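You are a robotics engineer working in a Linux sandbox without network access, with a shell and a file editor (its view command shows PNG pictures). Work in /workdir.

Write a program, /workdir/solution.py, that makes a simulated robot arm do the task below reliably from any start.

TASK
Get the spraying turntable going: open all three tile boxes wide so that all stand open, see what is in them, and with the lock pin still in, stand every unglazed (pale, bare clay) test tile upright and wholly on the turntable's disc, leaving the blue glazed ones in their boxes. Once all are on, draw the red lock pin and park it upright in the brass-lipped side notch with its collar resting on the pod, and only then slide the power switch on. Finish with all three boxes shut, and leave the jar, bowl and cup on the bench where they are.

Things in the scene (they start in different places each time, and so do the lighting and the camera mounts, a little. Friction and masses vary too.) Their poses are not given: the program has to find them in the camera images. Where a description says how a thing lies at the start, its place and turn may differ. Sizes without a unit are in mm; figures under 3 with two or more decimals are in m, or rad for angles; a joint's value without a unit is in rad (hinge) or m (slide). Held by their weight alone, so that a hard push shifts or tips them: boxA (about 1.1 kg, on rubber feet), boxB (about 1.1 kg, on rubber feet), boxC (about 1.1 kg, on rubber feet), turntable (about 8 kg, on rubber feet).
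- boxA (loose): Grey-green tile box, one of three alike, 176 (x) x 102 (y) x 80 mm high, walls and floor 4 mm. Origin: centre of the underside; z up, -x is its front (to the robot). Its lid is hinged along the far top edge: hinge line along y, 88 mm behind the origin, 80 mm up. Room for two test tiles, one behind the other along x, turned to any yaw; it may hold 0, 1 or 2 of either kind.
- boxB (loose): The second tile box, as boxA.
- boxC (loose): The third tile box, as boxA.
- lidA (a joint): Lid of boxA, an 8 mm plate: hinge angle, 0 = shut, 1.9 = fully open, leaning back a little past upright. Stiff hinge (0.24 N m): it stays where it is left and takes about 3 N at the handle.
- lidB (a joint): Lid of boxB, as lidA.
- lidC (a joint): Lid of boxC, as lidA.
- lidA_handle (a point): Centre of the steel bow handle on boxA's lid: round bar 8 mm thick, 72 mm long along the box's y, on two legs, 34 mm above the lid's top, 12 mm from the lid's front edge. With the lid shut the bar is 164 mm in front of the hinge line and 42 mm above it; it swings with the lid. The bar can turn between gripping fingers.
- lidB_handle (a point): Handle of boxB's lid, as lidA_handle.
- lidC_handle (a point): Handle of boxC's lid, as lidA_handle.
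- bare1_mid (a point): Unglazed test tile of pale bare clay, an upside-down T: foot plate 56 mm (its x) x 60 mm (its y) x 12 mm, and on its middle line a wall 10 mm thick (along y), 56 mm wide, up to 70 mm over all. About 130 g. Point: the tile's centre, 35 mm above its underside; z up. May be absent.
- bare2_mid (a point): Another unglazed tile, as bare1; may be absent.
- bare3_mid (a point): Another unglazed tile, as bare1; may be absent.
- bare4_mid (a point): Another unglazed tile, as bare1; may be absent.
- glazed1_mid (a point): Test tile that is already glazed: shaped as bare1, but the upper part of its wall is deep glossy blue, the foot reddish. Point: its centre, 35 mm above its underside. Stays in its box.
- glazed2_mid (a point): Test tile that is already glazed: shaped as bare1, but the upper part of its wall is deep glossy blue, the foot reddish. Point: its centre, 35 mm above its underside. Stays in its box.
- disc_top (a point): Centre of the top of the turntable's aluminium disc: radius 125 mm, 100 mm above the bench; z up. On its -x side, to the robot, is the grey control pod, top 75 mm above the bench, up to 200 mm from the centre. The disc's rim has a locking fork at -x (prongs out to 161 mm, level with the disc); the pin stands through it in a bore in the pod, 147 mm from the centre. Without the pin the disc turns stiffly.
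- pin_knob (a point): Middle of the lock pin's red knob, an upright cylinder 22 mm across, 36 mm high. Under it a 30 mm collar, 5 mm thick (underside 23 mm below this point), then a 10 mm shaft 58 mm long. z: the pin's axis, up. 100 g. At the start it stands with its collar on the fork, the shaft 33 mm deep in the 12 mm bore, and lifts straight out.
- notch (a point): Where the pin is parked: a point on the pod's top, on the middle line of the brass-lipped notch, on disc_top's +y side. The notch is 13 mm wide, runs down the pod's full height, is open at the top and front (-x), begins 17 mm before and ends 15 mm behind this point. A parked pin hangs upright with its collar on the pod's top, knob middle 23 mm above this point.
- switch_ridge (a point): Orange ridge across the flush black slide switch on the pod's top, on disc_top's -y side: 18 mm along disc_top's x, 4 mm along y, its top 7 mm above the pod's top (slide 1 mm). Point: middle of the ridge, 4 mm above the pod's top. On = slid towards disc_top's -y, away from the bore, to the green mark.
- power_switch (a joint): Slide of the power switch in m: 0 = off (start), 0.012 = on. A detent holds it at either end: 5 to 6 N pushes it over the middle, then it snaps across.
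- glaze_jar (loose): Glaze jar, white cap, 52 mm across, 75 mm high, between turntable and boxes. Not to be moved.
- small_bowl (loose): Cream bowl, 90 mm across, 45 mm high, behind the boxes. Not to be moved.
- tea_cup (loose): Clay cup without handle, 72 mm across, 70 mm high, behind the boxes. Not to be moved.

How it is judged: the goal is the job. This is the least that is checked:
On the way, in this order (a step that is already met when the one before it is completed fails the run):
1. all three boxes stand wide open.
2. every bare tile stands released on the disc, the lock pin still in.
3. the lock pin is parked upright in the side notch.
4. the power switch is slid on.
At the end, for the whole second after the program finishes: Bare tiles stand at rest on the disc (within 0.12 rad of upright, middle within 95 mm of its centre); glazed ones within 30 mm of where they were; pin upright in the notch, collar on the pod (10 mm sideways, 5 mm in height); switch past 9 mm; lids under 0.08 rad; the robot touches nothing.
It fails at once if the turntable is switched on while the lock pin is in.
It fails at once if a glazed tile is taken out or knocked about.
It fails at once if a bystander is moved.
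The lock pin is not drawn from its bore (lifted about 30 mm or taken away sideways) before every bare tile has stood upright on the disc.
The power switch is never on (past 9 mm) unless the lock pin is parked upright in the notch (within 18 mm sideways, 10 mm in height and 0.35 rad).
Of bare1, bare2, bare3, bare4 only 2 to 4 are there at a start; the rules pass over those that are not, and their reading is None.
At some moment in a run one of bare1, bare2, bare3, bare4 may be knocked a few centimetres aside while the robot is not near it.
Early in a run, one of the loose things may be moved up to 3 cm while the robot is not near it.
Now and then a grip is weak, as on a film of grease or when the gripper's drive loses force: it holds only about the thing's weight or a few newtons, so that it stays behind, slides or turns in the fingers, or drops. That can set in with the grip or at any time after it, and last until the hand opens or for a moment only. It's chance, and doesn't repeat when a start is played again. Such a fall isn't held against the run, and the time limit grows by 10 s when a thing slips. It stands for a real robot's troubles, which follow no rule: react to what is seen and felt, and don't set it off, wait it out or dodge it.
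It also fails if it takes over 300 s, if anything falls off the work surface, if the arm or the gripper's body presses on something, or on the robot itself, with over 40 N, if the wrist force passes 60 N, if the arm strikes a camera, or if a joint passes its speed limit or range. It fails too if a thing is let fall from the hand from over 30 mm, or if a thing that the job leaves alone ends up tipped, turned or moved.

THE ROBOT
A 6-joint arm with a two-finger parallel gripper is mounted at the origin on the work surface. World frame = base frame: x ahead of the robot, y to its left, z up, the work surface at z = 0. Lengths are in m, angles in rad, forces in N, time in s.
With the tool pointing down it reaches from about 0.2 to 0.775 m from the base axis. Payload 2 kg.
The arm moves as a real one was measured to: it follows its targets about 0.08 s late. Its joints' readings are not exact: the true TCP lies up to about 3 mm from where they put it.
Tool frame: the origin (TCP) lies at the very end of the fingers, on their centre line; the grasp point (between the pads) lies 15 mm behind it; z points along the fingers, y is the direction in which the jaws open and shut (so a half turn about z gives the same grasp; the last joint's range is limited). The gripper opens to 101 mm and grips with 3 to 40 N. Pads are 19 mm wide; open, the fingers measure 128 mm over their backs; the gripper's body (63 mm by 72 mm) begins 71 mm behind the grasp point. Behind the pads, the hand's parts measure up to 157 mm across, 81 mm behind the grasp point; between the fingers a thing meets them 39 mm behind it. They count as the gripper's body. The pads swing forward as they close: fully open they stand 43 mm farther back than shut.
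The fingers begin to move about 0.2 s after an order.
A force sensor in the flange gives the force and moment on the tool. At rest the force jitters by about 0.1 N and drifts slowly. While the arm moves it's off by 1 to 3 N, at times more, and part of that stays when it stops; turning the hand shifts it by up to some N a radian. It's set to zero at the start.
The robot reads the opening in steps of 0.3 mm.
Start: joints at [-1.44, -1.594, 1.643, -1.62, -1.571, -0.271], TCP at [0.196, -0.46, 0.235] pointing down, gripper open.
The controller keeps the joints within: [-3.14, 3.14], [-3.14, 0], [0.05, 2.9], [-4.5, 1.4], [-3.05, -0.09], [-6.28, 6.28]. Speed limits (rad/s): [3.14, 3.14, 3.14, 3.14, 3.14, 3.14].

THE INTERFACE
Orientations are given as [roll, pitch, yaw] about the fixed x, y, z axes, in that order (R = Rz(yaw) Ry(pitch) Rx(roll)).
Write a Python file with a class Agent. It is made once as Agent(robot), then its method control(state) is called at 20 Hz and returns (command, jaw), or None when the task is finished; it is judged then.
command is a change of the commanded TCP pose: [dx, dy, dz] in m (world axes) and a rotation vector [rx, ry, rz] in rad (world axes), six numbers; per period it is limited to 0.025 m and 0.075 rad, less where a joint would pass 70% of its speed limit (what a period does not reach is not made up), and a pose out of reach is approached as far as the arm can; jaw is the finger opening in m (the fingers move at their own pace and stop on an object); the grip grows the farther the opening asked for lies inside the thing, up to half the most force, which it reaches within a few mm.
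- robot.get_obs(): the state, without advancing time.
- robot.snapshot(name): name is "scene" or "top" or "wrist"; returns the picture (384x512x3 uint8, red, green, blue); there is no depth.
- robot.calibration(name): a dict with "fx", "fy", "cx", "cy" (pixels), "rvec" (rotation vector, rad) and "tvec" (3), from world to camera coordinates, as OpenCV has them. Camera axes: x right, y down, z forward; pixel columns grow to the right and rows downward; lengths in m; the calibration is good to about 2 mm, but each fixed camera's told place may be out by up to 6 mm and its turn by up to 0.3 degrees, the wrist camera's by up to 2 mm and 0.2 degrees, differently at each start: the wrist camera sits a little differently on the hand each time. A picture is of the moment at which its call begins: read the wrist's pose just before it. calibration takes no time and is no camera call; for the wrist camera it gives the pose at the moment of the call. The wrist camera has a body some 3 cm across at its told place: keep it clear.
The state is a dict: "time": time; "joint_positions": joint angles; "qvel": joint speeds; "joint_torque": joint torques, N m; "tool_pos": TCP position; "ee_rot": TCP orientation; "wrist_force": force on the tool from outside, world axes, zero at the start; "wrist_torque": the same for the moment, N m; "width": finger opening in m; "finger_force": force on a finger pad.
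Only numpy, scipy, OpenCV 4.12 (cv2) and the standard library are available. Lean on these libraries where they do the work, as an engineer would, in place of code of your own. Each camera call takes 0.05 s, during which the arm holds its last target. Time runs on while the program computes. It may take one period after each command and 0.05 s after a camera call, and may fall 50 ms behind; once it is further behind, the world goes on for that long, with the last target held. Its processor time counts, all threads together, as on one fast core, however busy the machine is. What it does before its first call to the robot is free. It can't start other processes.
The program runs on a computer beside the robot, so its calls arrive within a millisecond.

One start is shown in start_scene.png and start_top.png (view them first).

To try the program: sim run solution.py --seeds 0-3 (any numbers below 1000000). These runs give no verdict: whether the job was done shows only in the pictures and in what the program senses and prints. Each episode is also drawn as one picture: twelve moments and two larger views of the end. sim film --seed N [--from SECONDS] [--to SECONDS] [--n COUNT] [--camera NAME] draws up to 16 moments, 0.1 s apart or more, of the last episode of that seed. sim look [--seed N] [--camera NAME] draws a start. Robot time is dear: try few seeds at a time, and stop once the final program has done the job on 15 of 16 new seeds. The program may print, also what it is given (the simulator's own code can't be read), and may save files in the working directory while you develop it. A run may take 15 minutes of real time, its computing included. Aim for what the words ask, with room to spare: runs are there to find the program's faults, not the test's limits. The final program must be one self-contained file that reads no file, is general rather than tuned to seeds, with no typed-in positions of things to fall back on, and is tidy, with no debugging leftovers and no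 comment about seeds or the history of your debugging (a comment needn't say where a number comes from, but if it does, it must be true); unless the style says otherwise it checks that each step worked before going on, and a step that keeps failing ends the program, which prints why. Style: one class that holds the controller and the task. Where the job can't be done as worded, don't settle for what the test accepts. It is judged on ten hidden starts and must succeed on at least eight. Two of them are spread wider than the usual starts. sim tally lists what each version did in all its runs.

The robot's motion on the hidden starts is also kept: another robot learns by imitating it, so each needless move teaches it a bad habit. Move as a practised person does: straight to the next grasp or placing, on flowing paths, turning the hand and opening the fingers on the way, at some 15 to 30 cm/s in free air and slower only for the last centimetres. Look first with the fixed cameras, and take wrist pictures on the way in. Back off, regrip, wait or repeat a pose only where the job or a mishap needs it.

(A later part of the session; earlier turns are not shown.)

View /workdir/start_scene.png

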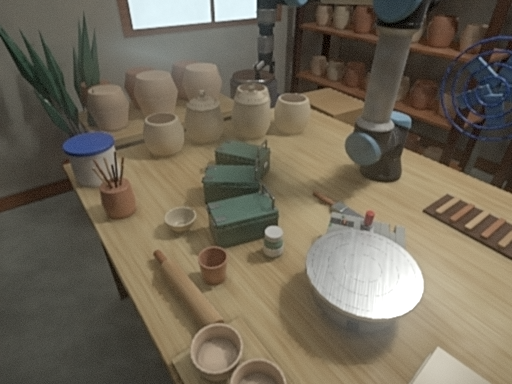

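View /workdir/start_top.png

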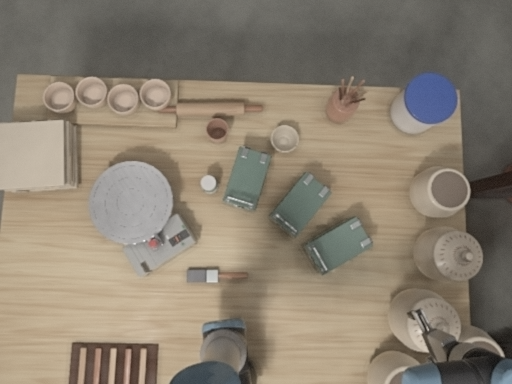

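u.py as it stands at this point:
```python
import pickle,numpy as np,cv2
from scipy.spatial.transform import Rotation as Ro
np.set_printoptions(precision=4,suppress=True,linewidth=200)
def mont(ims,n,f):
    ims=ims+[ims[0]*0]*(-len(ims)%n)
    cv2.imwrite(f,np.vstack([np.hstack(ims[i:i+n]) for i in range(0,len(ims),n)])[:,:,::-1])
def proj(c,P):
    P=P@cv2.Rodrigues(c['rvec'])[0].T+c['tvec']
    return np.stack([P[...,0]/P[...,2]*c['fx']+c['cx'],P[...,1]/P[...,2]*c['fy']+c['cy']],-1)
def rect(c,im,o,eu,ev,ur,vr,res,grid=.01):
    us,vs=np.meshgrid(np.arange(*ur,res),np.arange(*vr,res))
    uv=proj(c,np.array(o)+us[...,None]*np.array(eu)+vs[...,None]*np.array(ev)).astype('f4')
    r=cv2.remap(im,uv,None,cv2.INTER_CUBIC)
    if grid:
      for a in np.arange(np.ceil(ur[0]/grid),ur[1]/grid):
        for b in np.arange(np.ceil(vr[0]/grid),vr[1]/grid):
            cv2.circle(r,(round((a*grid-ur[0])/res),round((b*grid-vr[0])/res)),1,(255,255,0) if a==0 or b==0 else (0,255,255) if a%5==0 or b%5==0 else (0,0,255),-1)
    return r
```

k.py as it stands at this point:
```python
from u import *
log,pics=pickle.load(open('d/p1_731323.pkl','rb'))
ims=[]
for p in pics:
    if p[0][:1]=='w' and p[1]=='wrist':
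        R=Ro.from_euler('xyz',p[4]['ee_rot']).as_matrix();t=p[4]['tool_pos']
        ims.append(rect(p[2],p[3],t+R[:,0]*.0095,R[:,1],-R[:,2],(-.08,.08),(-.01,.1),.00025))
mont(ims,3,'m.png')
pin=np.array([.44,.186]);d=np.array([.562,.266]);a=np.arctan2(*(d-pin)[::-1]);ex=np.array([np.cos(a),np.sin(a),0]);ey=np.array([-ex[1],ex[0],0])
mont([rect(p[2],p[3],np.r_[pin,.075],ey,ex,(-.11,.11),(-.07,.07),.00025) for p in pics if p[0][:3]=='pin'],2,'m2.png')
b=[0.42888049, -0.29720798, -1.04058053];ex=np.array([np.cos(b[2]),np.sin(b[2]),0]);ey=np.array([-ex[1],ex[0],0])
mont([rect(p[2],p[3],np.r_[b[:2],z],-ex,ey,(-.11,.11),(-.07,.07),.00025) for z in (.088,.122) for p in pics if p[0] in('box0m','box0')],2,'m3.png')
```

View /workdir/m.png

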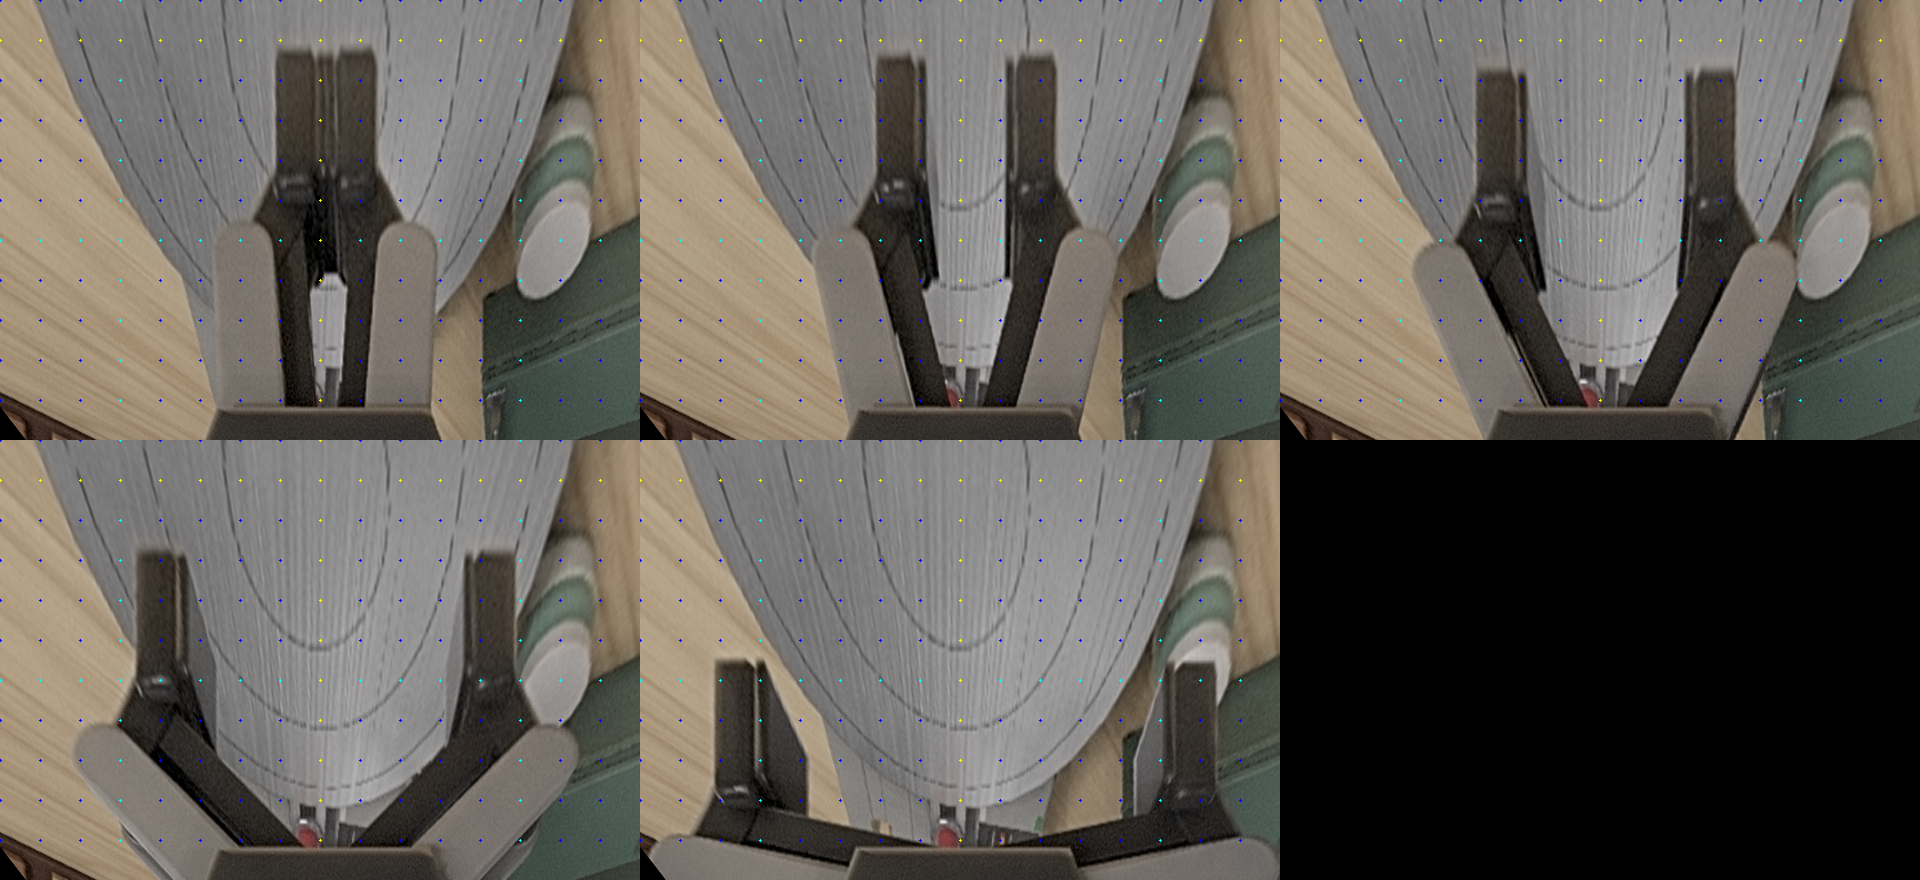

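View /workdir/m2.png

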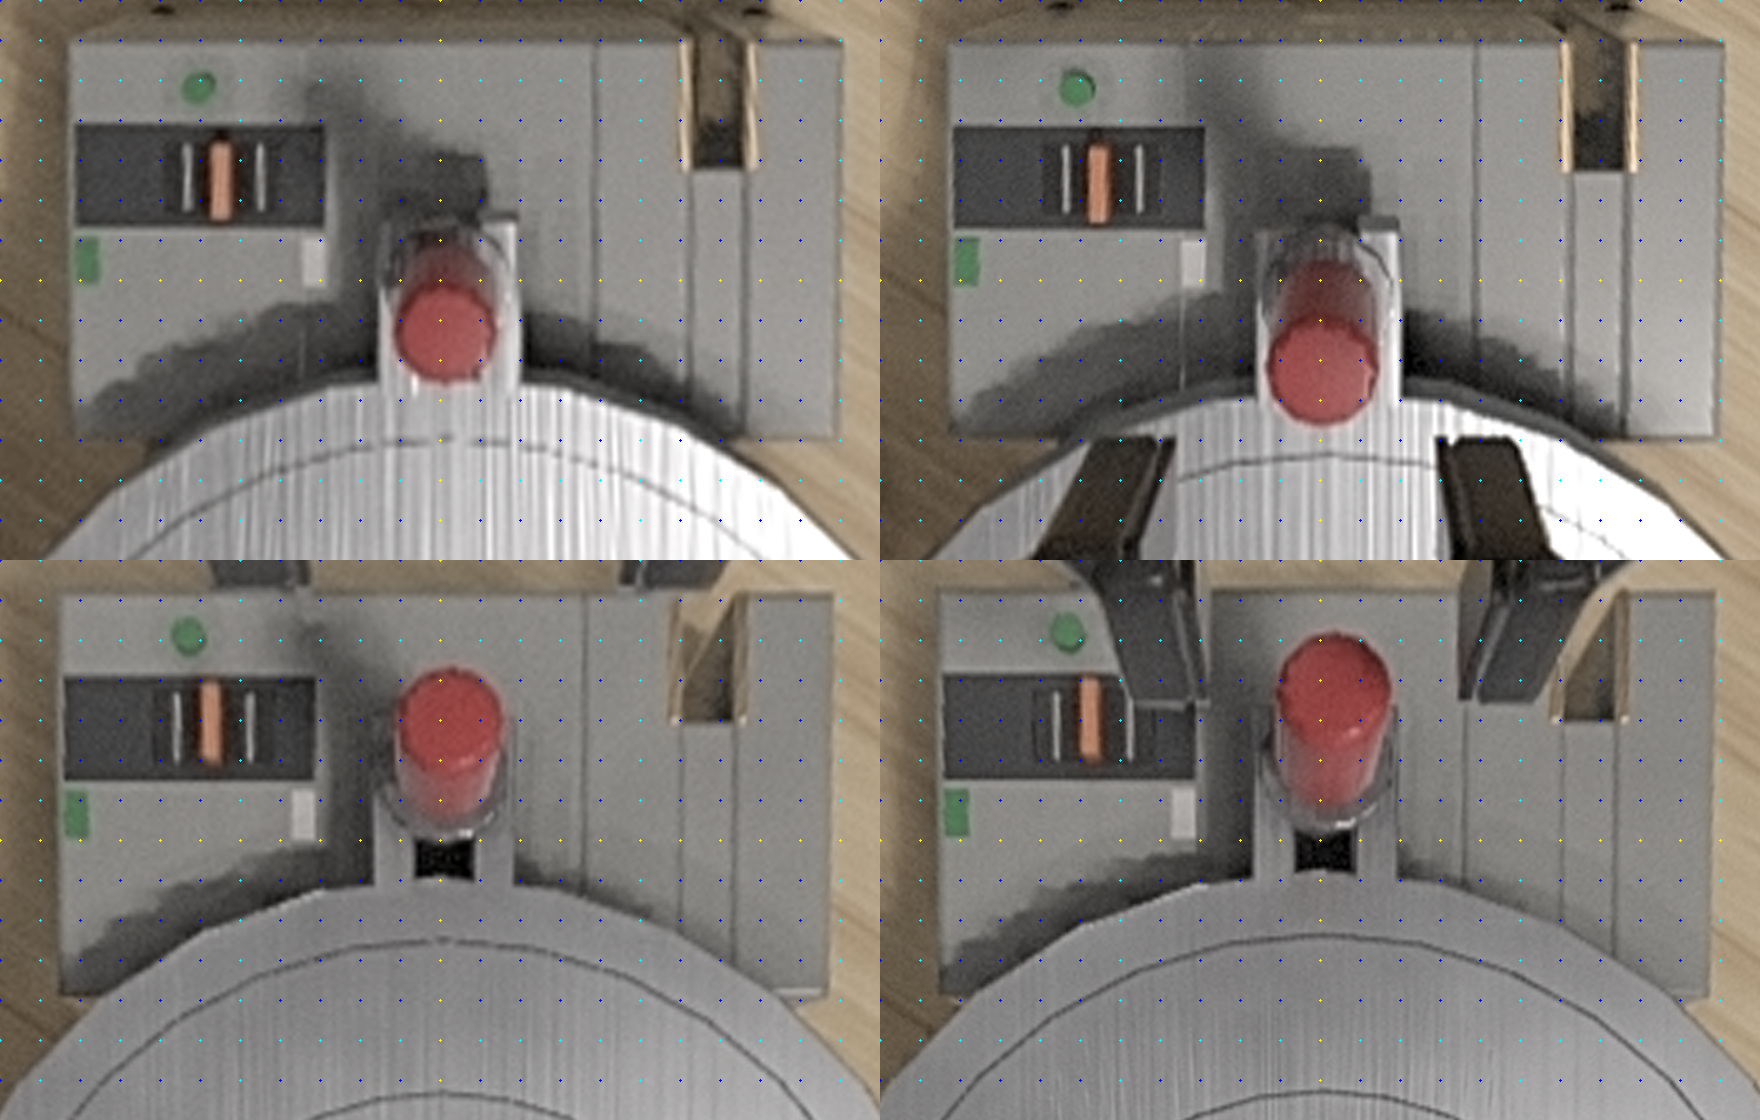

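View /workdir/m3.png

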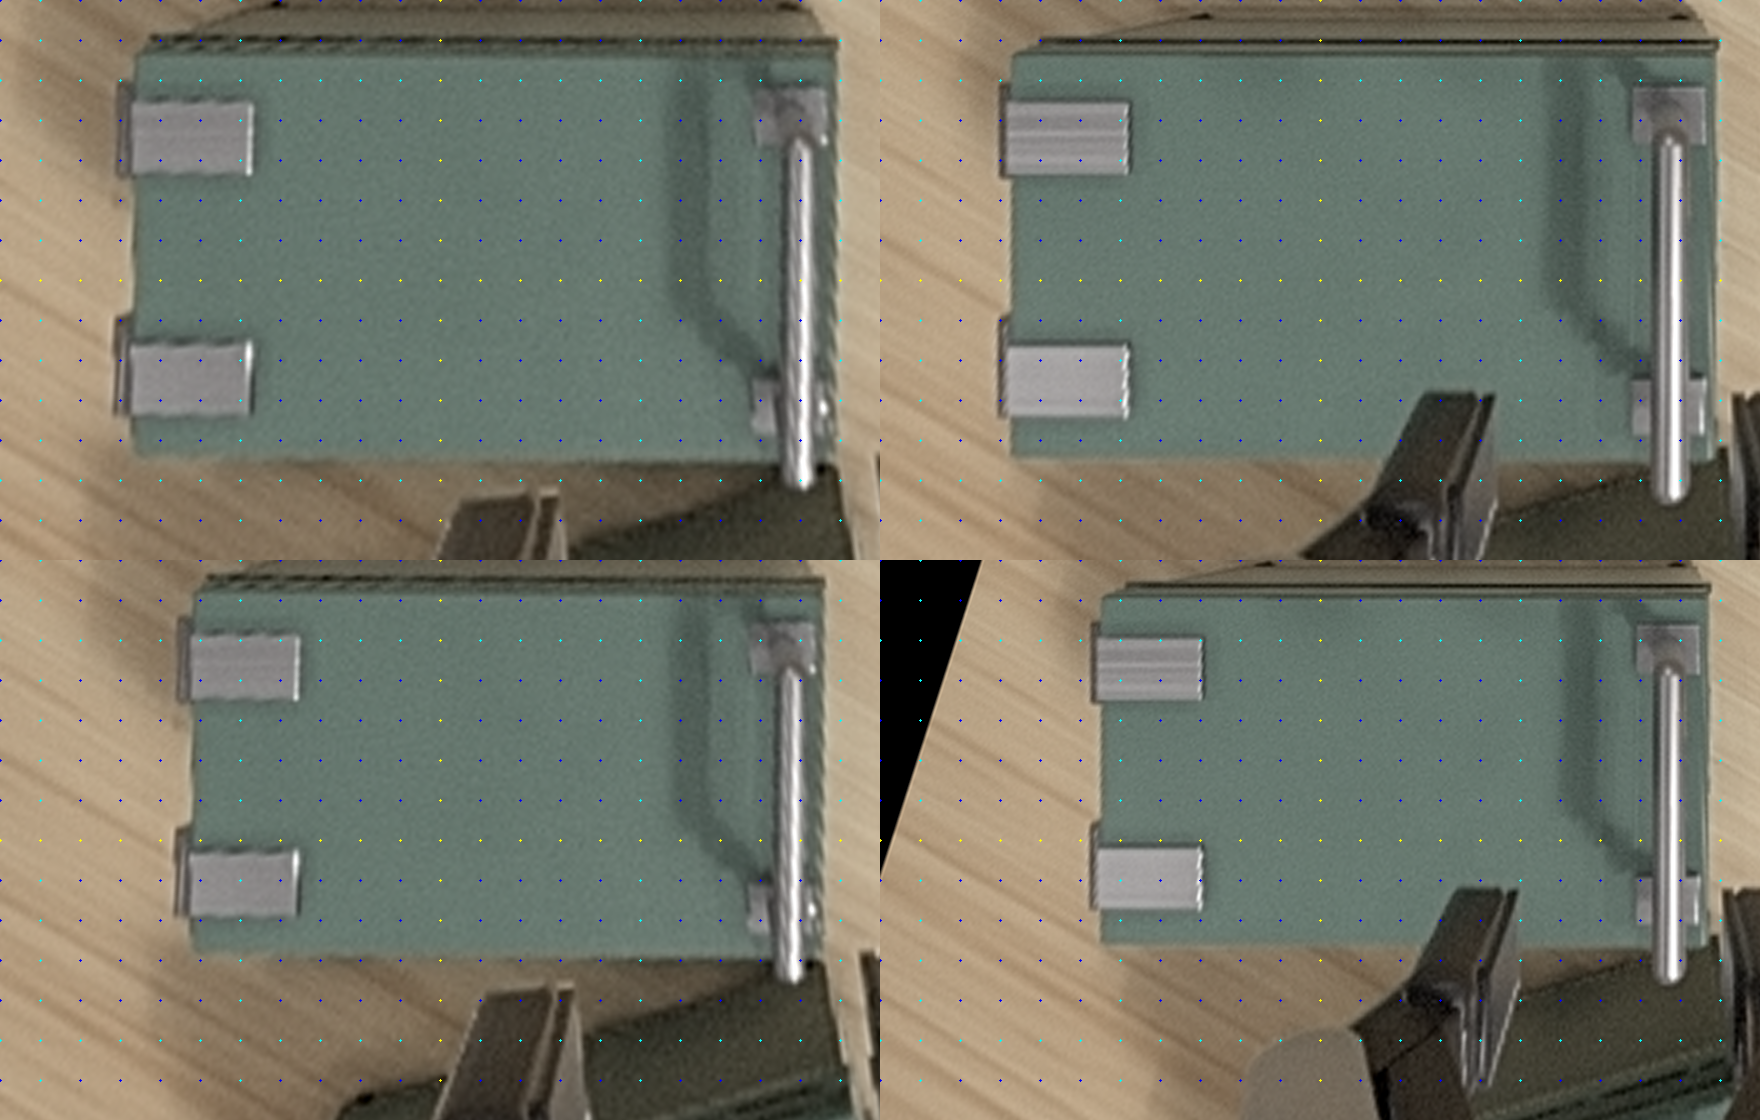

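```bash
cd /workdir; cat > vis.py <<'E'
from scipy.optimize import least_squares
def project(view,P):
    P=np.asarray(P)@view['R'].T+view['t']
    return P[...,:2]/P[...,2:]*view['f']+view['c']
def mkview(c,im):
    f=im.astype('f4'); 
    return dict(R=cv2.Rodrigues(c['rvec'])[0],t=np.array(c['tvec']),f=np.array([c['fx'],c['fy']]),c=np.array([c['cx'],c['cy']]),rgb=f,grey=f.mean(-1),green=(f[...,1]-f[...,0])/(f.mean(-1)+10))
def sample(view,ch,P):
    uv=project(view,P).astype('f4')
    return cv2.remap(view[ch],uv,None,cv2.INTER_LINEAR,borderMode=cv2.BORDER_REPLICATE)
def edges(*lines,step=.004):
    P=[];N=[]
    for a,b,n in lines:
        k=max(3,int(np.linalg.norm(np.subtract(b,a))/step)); P.append(np.linspace(a,b,k)); N.append(np.tile(n,(k,1)))
    return np.vstack(P),np.vstack(N).astype(float)
def fit_edges(view,ch,model,guess,sigma,reaches,floor):
    p=np.array(guess,float)
    for reach in reaches:
        P,N,T=model(p); offs=np.linspace(-reach,reach,2*int(reach/.0004)+1); h=offs[1]-offs[0]
        prof=cv2.GaussianBlur(sample(view,ch,P[:,None]+offs[:,None]*N[:,None]),(7,1),1.5,borderType=cv2.BORDER_REPLICATE)
        g=(prof[:,:-2]-prof[:,2:])/(2*h)*.001
        k=np.clip(g.argmax(1),1,g.shape[1]-2); i=np.arange(len(k)); a,b,c=g[i,k-1],g[i,k],g[i,k+1]
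        d=offs[k+1]+h*np.clip(.5*(a-c)/np.minimum(a-2*b+c,-1e-9),-1,1)
        uv=project(view,P+d[:,None]*N); t=project(view,P+d[:,None]*N+.001*T)-uv
        n=t[:,::-1]*[1,-1]/np.linalg.norm(t,axis=1)[:,None]
        ok=b>floor
        def res(q): return np.r_[((project(view,model(q)[0])-uv)*n).sum(1)*ok,(q-guess)/sigma]
        r=least_squares(res,p,loss='cauchy',f_scale=max(.5,reach*150),x_scale=sigma,max_nfev=12)
        p=r.x
    e=r.fun[:len(ok)]
    return p,np.mean(ok&(np.abs(e)<1))
def Rz(a):
    c,s=np.cos(a),np.sin(a); return np.array([[c,-s,0],[s,c,0],[0,0,1]])
def lid_edges(side):
    z=.088
    L=[((-.088,-.045,z),(-.088,.045,z),(-1,0,0)),((.088,-.014,z),(.088,.014,z),(1,0,0)),((-.06,side*.051,z),(.08,side*.051,z),(0,side,0))]
    for y in(-.03,.03):
        L+=[((.064,y-.009,z+.001),(.084,y-.009,z+.001),(0,1,0)),((.064,y+.009,z+.001),(.084,y+.009,z+.001),(0,-1,0)),((.058,y-.006,z+.001),(.058,y+.006,z+.001),(1,0,0))]
    return edges(*L,step=.003)
def fit_lid(view,box):
    C=-view['R'].T@view['t']; side=-np.sign((Rz(box[3]).T@(C-box[:3]))[1])
    P,N=lid_edges(side); T=np.cross(N,[0,0,1])
    def model(p):
        R=Rz(p[3]).T; return P@R+p[:3],N@R,T@R
    return fit_edges(view,'green',model,box,np.array([.03,.03,.002,.2]),(.014,.006,.003),.02)
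E
cat > k.py <<'E'
from u import *
import time
exec(open('vis.py').read())
log,pics=pickle.load(open('d/p1_731323.pkl','rb'))
B=[[ 0.42888049, -0.29720798,0, -1.04058053],[ 0.55947192, -0.18762994,0, -0.75315128],[ 0.61791382, -0.02953455,0, -0.4048918 ]]
ims=[]
for p in pics:
    if p[0][:3]=='box':
        v=mkview(p[2],p[3]);t=time.time();b,q=fit_lid(v,np.array(B[int(p[0][3])]));print(p[0],b,q,time.time()-t)
        R=Rz(b[3]);ims.append(rect(p[2],np.dstack([np.clip(v['green']*500+128,0,255).astype('u1')]*3),b[:3]+[0,0,.088],-R[:,0],R[:,1],(-.11,.11),(-.07,.07),.0004))
mont(ims,3,'m.png')
ims=[]
for s in range(12):
    o=pickle.load(open(f'd/st/s{s}.pkl','rb'));ims.append(cv2.resize(o['wrist'][1][220:340],None,fx=2,fy=2,interpolation=2))
mont(ims,2,'m2.png')
E
python3 k.py
```

View /workdir/m.png

View /workdir/m2.png

```text
box0m [ 0.4254 -0.3011 -0.0016 -1.0533] 0.6521739130434783 0.012644767761230469
box0m2 [ 0.4189 -0.2909 -0.0025 -1.0464] 0.9043478260869565 0.008495569229125977
box0 [ 0.419  -0.2909 -0.0013 -1.0451] 0.8347826086956521 0.007892370223999023
box1m [ 0.549  -0.1817 -0.0002 -0.7507] 0.7913043478260869 0.008609533309936523
box1m2 [ 0.5484 -0.1825 -0.0008 -0.7507] 0.8521739130434782 0.00866842269897461
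box1 [ 0.5482 -0.1828  0.0003 -0.7428] 0.7304347826086957 0.008657217025756836
box2m [ 0.6054 -0.0253 -0.001  -0.3935] 0.7478260869565218 0.011174440383911133
box2m2 [ 0.6048 -0.0269 -0.0015 -0.3793] 0.7739130434782608 0.008934259414672852
box2 [ 0.6049 -0.0268 -0.0003 -0.3862] 0.7217391304347827 0.007920265197753906
```

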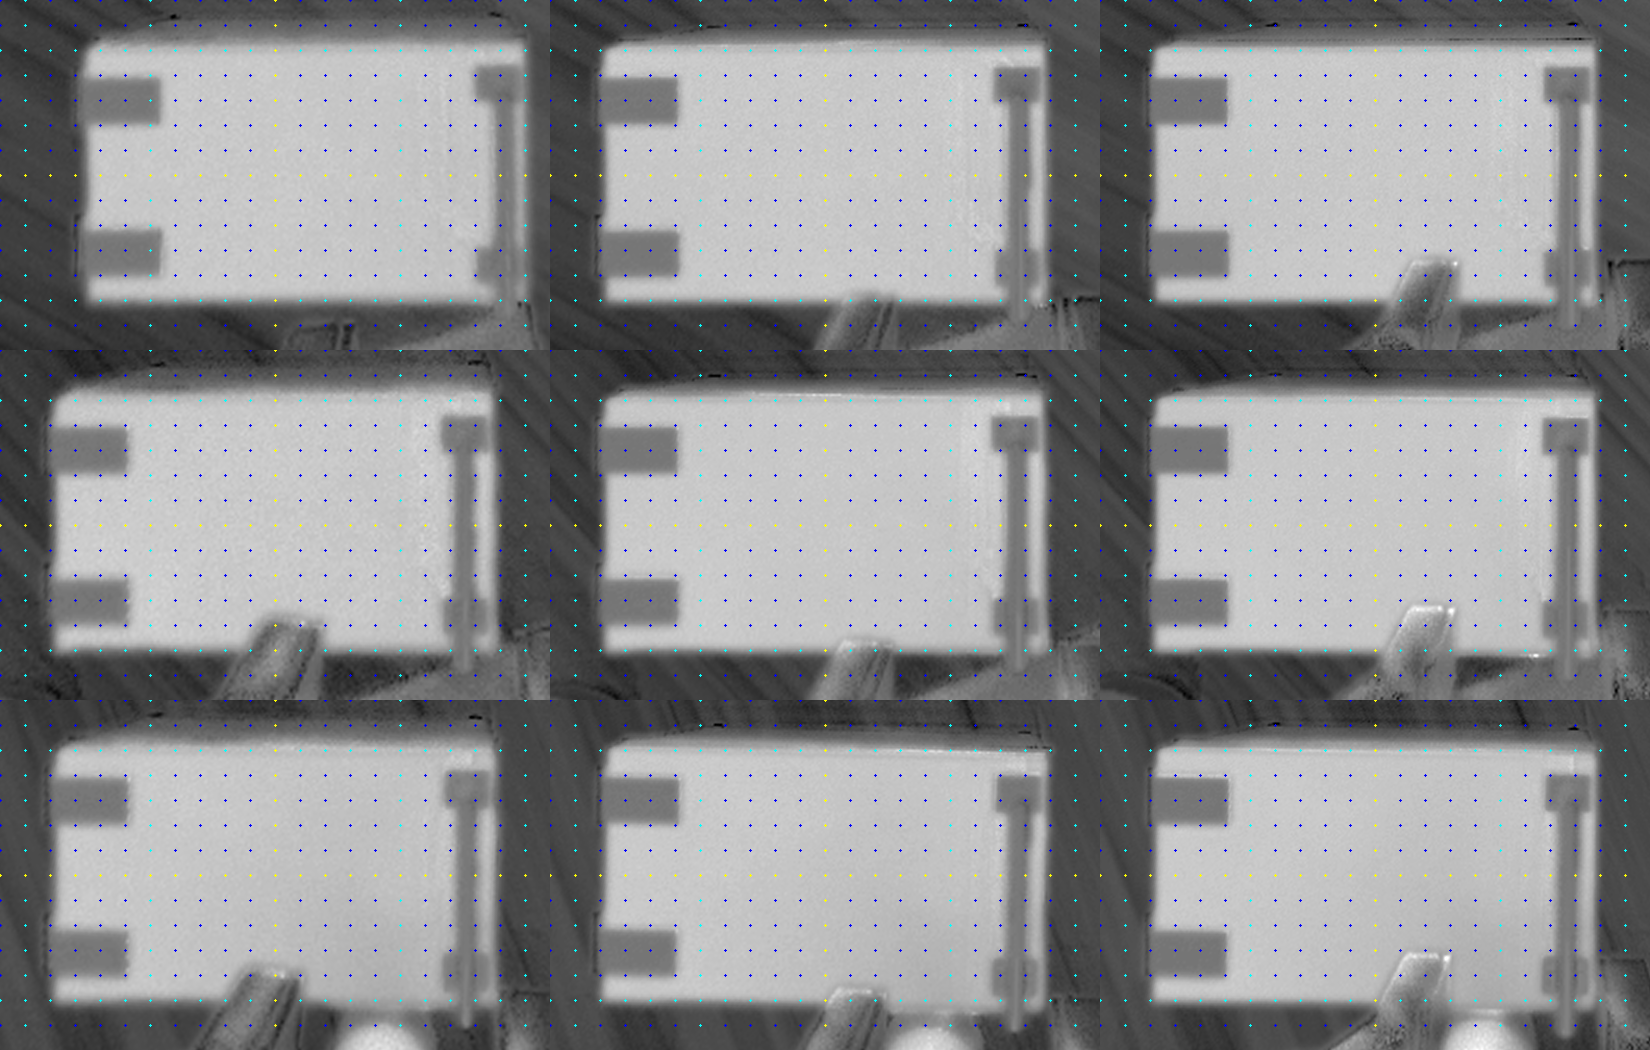

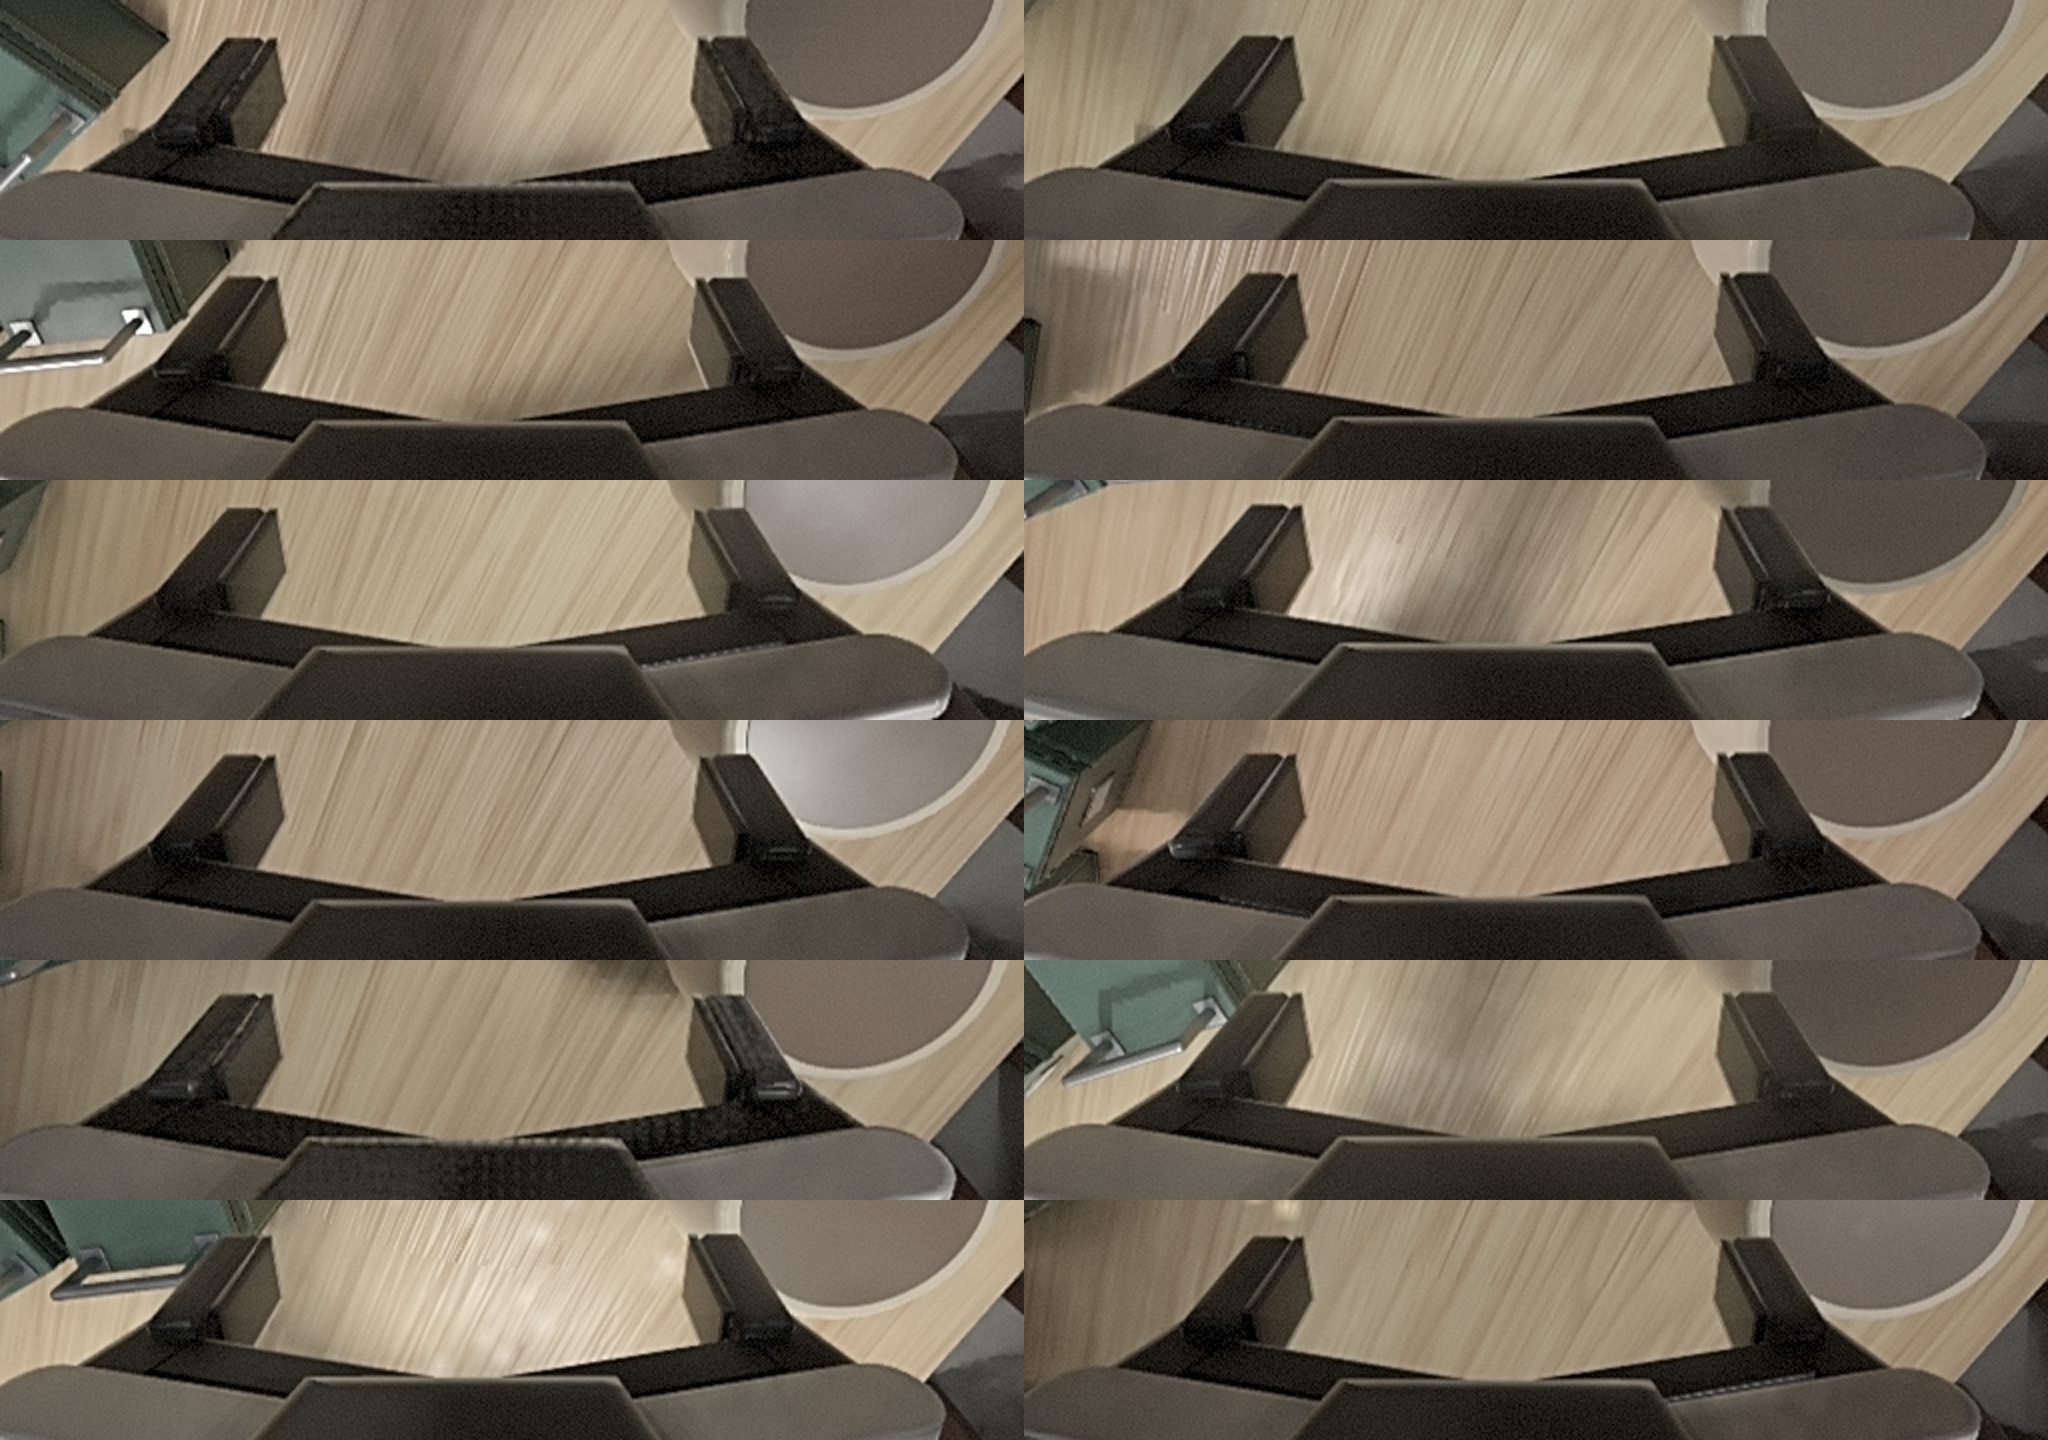

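```bash
cd /workdir; cat >> vis.py <<'E'
def plane(view,ch,origin,yaw,half,res):
    xs,ys=np.meshgrid(np.arange(-half[0],half[0]+res/2,res),np.arange(-half[1],half[1]+res/2,res))
    return sample(view,ch,np.stack([xs,ys,0*xs],-1)@Rz(yaw).T+origin)
def search(view,ch,tpl,origin,yaws,reach,res):
    best=(-1,)
    half=(np.array(tpl.shape[::-1])-1)/2*res+reach
    for yaw in yaws:
        m=cv2.matchTemplate(plane(view,ch,origin,yaw,half,res),tpl,cv2.TM_CCOEFF_NORMED)
        _,s,_,at=cv2.minMaxLoc(m)
        if s>best[0]: best=(s,origin+Rz(yaw)@np.r_[np.array(at)*res-reach,0],yaw)
    return best
xs,ys=np.meshgrid(np.arange(-50,51)*.002,np.arange(-31,32)*.002)
LID=((abs(xs)<.089)&(abs(ys)<.051)).astype('f4'); LID[(xs>.058)&(xs<.089)&(abs(abs(ys)-.03)<.009)]=.35
def locate_lid(view,box):
    s,o,yaw=search(view,'green',LID,np.r_[box[:2],.088],box[3]+np.linspace(-.15,.15,7),.044,.002)
    p,q=fit_lid(view,np.r_[o[:2],0,yaw]); return p,q,s
def hand_edges():
    L=[]
    for s in(-1,1):
        L+=[((.0095,s*.0628,-.047),(.0095,s*.0628,-.067),(0,-s,0)),
            ((.0095,s*.0545,-.0435),(.0095,s*.0615,-.0435),(0,0,-1)),
            ((-.0095,s*.0505,-.046),(-.0095,s*.0505,-.060),(0,s,0)),
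            ((.006,s*.0505,-.0435),(-.007,s*.0505,-.0435),(0,s,0))]
    P,N=edges(*L,step=.001)
    T=np.vstack([np.tile(np.subtract(b,a)/np.linalg.norm(np.subtract(b,a)),(max(3,int(np.linalg.norm(np.subtract(b,a))/.001)),1)) for a,b,n in L])
    return P,N,T
def calib(view,st):
    R=Rotation.from_euler('xyz',st['ee_rot']).as_matrix(); P,N,T=hand_edges()
    return fit_edges(view,'grey',lambda p:((P+p)@R.T+st['tool_pos'],N@R.T,T@R.T),np.zeros(3),np.full(3,.002),(.004,.002,.0012),8)
E
sed -i 's/(.014,.006,.003),.02/(.005,.003),.02/' vis.py
cat > k.py <<'E'
from u import *
import time
Rotation=Ro
exec(open('vis.py').read())
log,pics=pickle.load(open('d/p1_731323.pkl','rb'))
B=[[ 0.42888049, -0.29720798,0, -1.04058053],[ 0.55947192, -0.18762994,0, -0.75315128],[ 0.61791382, -0.02953455,0, -0.4048918 ]]
for p in pics:
    if p[0][:3]=='box':
        v=mkview(p[2],p[3]);t=time.time();print(p[0],locate_lid(v,np.array(B[int(p[0][3])])),time.time()-t)
    if p[0]=='w0.101' and p[1]=='wrist': print(calib(mkview(p[2],p[3]),p[4]))
ims=[];A=[]
for s in range(12):
    o=pickle.load(open(f'd/st/s{s}.pkl','rb'));v=mkview(*o['wrist']);st=o['st'];p,q=calib(v,st);print(s,p*1000,q);A.append(p)
    im=cv2.resize(o['wrist'][1],None,fx=4,fy=4,interpolation=2)
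    R=Rotation.from_euler('xyz',st['ee_rot']).as_matrix()
    for uv in project(v,(hand_edges()[0]+p)@R.T+st['tool_pos']): cv2.circle(im,tuple(np.round(uv*4+1.5).astype(int)),1,(255,0,0),-1)
    ims.append(np.hstack([im[920:1200,300:640],im[920:1200,1320:1660]]))
print(np.mean(A,0)*1000,np.std(A,0)*1000)
mont(ims,3,'m2.png')
E
python3 k.py
```

View /workdir/m2.png

```text
box0m (array([ 0.4199, -0.2902, -0.0028, -1.054 ]), np.float64(0.9565217391304348), 0.896973729133606) 0.01772022247314453
box0m2 (array([ 0.4189, -0.2908, -0.0025, -1.0463]), np.float64(0.9130434782608695), 0.9065088629722595) 0.01369929313659668
box0 (array([ 0.4189, -0.2909, -0.0013, -1.0449]), np.float64(0.8347826086956521), 0.8998112082481384) 0.013944387435913086
box1m (array([ 0.549 , -0.1817, -0.0002, -0.751 ]), np.float64(0.782608695652174), 0.8820860981941223) 0.013833999633789062
box1m2 (array([ 0.5484, -0.1825, -0.0008, -0.7509]), np.float64(0.8521739130434782), 0.9047037959098816) 0.013606548309326172
box1 (array([ 0.5482, -0.1828,  0.0003, -0.7429]), np.float64(0.7304347826086957), 0.885343611240387) 0.014066934585571289
box2m (array([ 0.6053, -0.0253, -0.0011, -0.3931]), np.float64(0.6782608695652174), 0.8708113431930542) 0.013245344161987305
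box2m2 (array([ 0.6048, -0.027 , -0.0015, -0.3788]), np.float64(0.7478260869565218), 0.8841213583946228) 0.014220714569091797
box2 (array([ 0.6049, -0.0268, -0.0003, -0.3866]), np.float64(0.7130434782608696), 0.8720921874046326) 0.013267993927001953
(array([-0.0002,  0.0012, -0.0016]), np.float64(0.625))
0 [ 0.2108  1.4746 -2.4701] 0.8269230769230769
1 [ 0.5724 -0.374  -2.2187] 0.8557692307692307
2 [-0.2515  1.12   -1.4942] 0.8365384615384616
3 [ 1.5193  0.9901 -2.6897] 0.8365384615384616
4 [ 1.4977  0.9621 -0.4383] 0.7980769230769231
5 [ 2.5066  1.381  -0.7642] 0.7692307692307693
6 [ 1.4883  1.5552 -3.2255] 0.8173076923076923
7 [ 1.1874  0.4445 -2.4019] 0.8461538461538461
8 [ 0.7293 -0.001  -1.8999] 0.7692307692307693
9 [ 1.3047  1.6641 -1.9537] 0.7884615384615384
10 [ 0.449  -0.5035 -1.1673] 0.5865384615384616
11 [-0.4343  1.4821 -1.3096] 0.7692307692307693
[ 0.8983  0.8496 -1.8361] [0.8081 0.7391 0.79  ]
```

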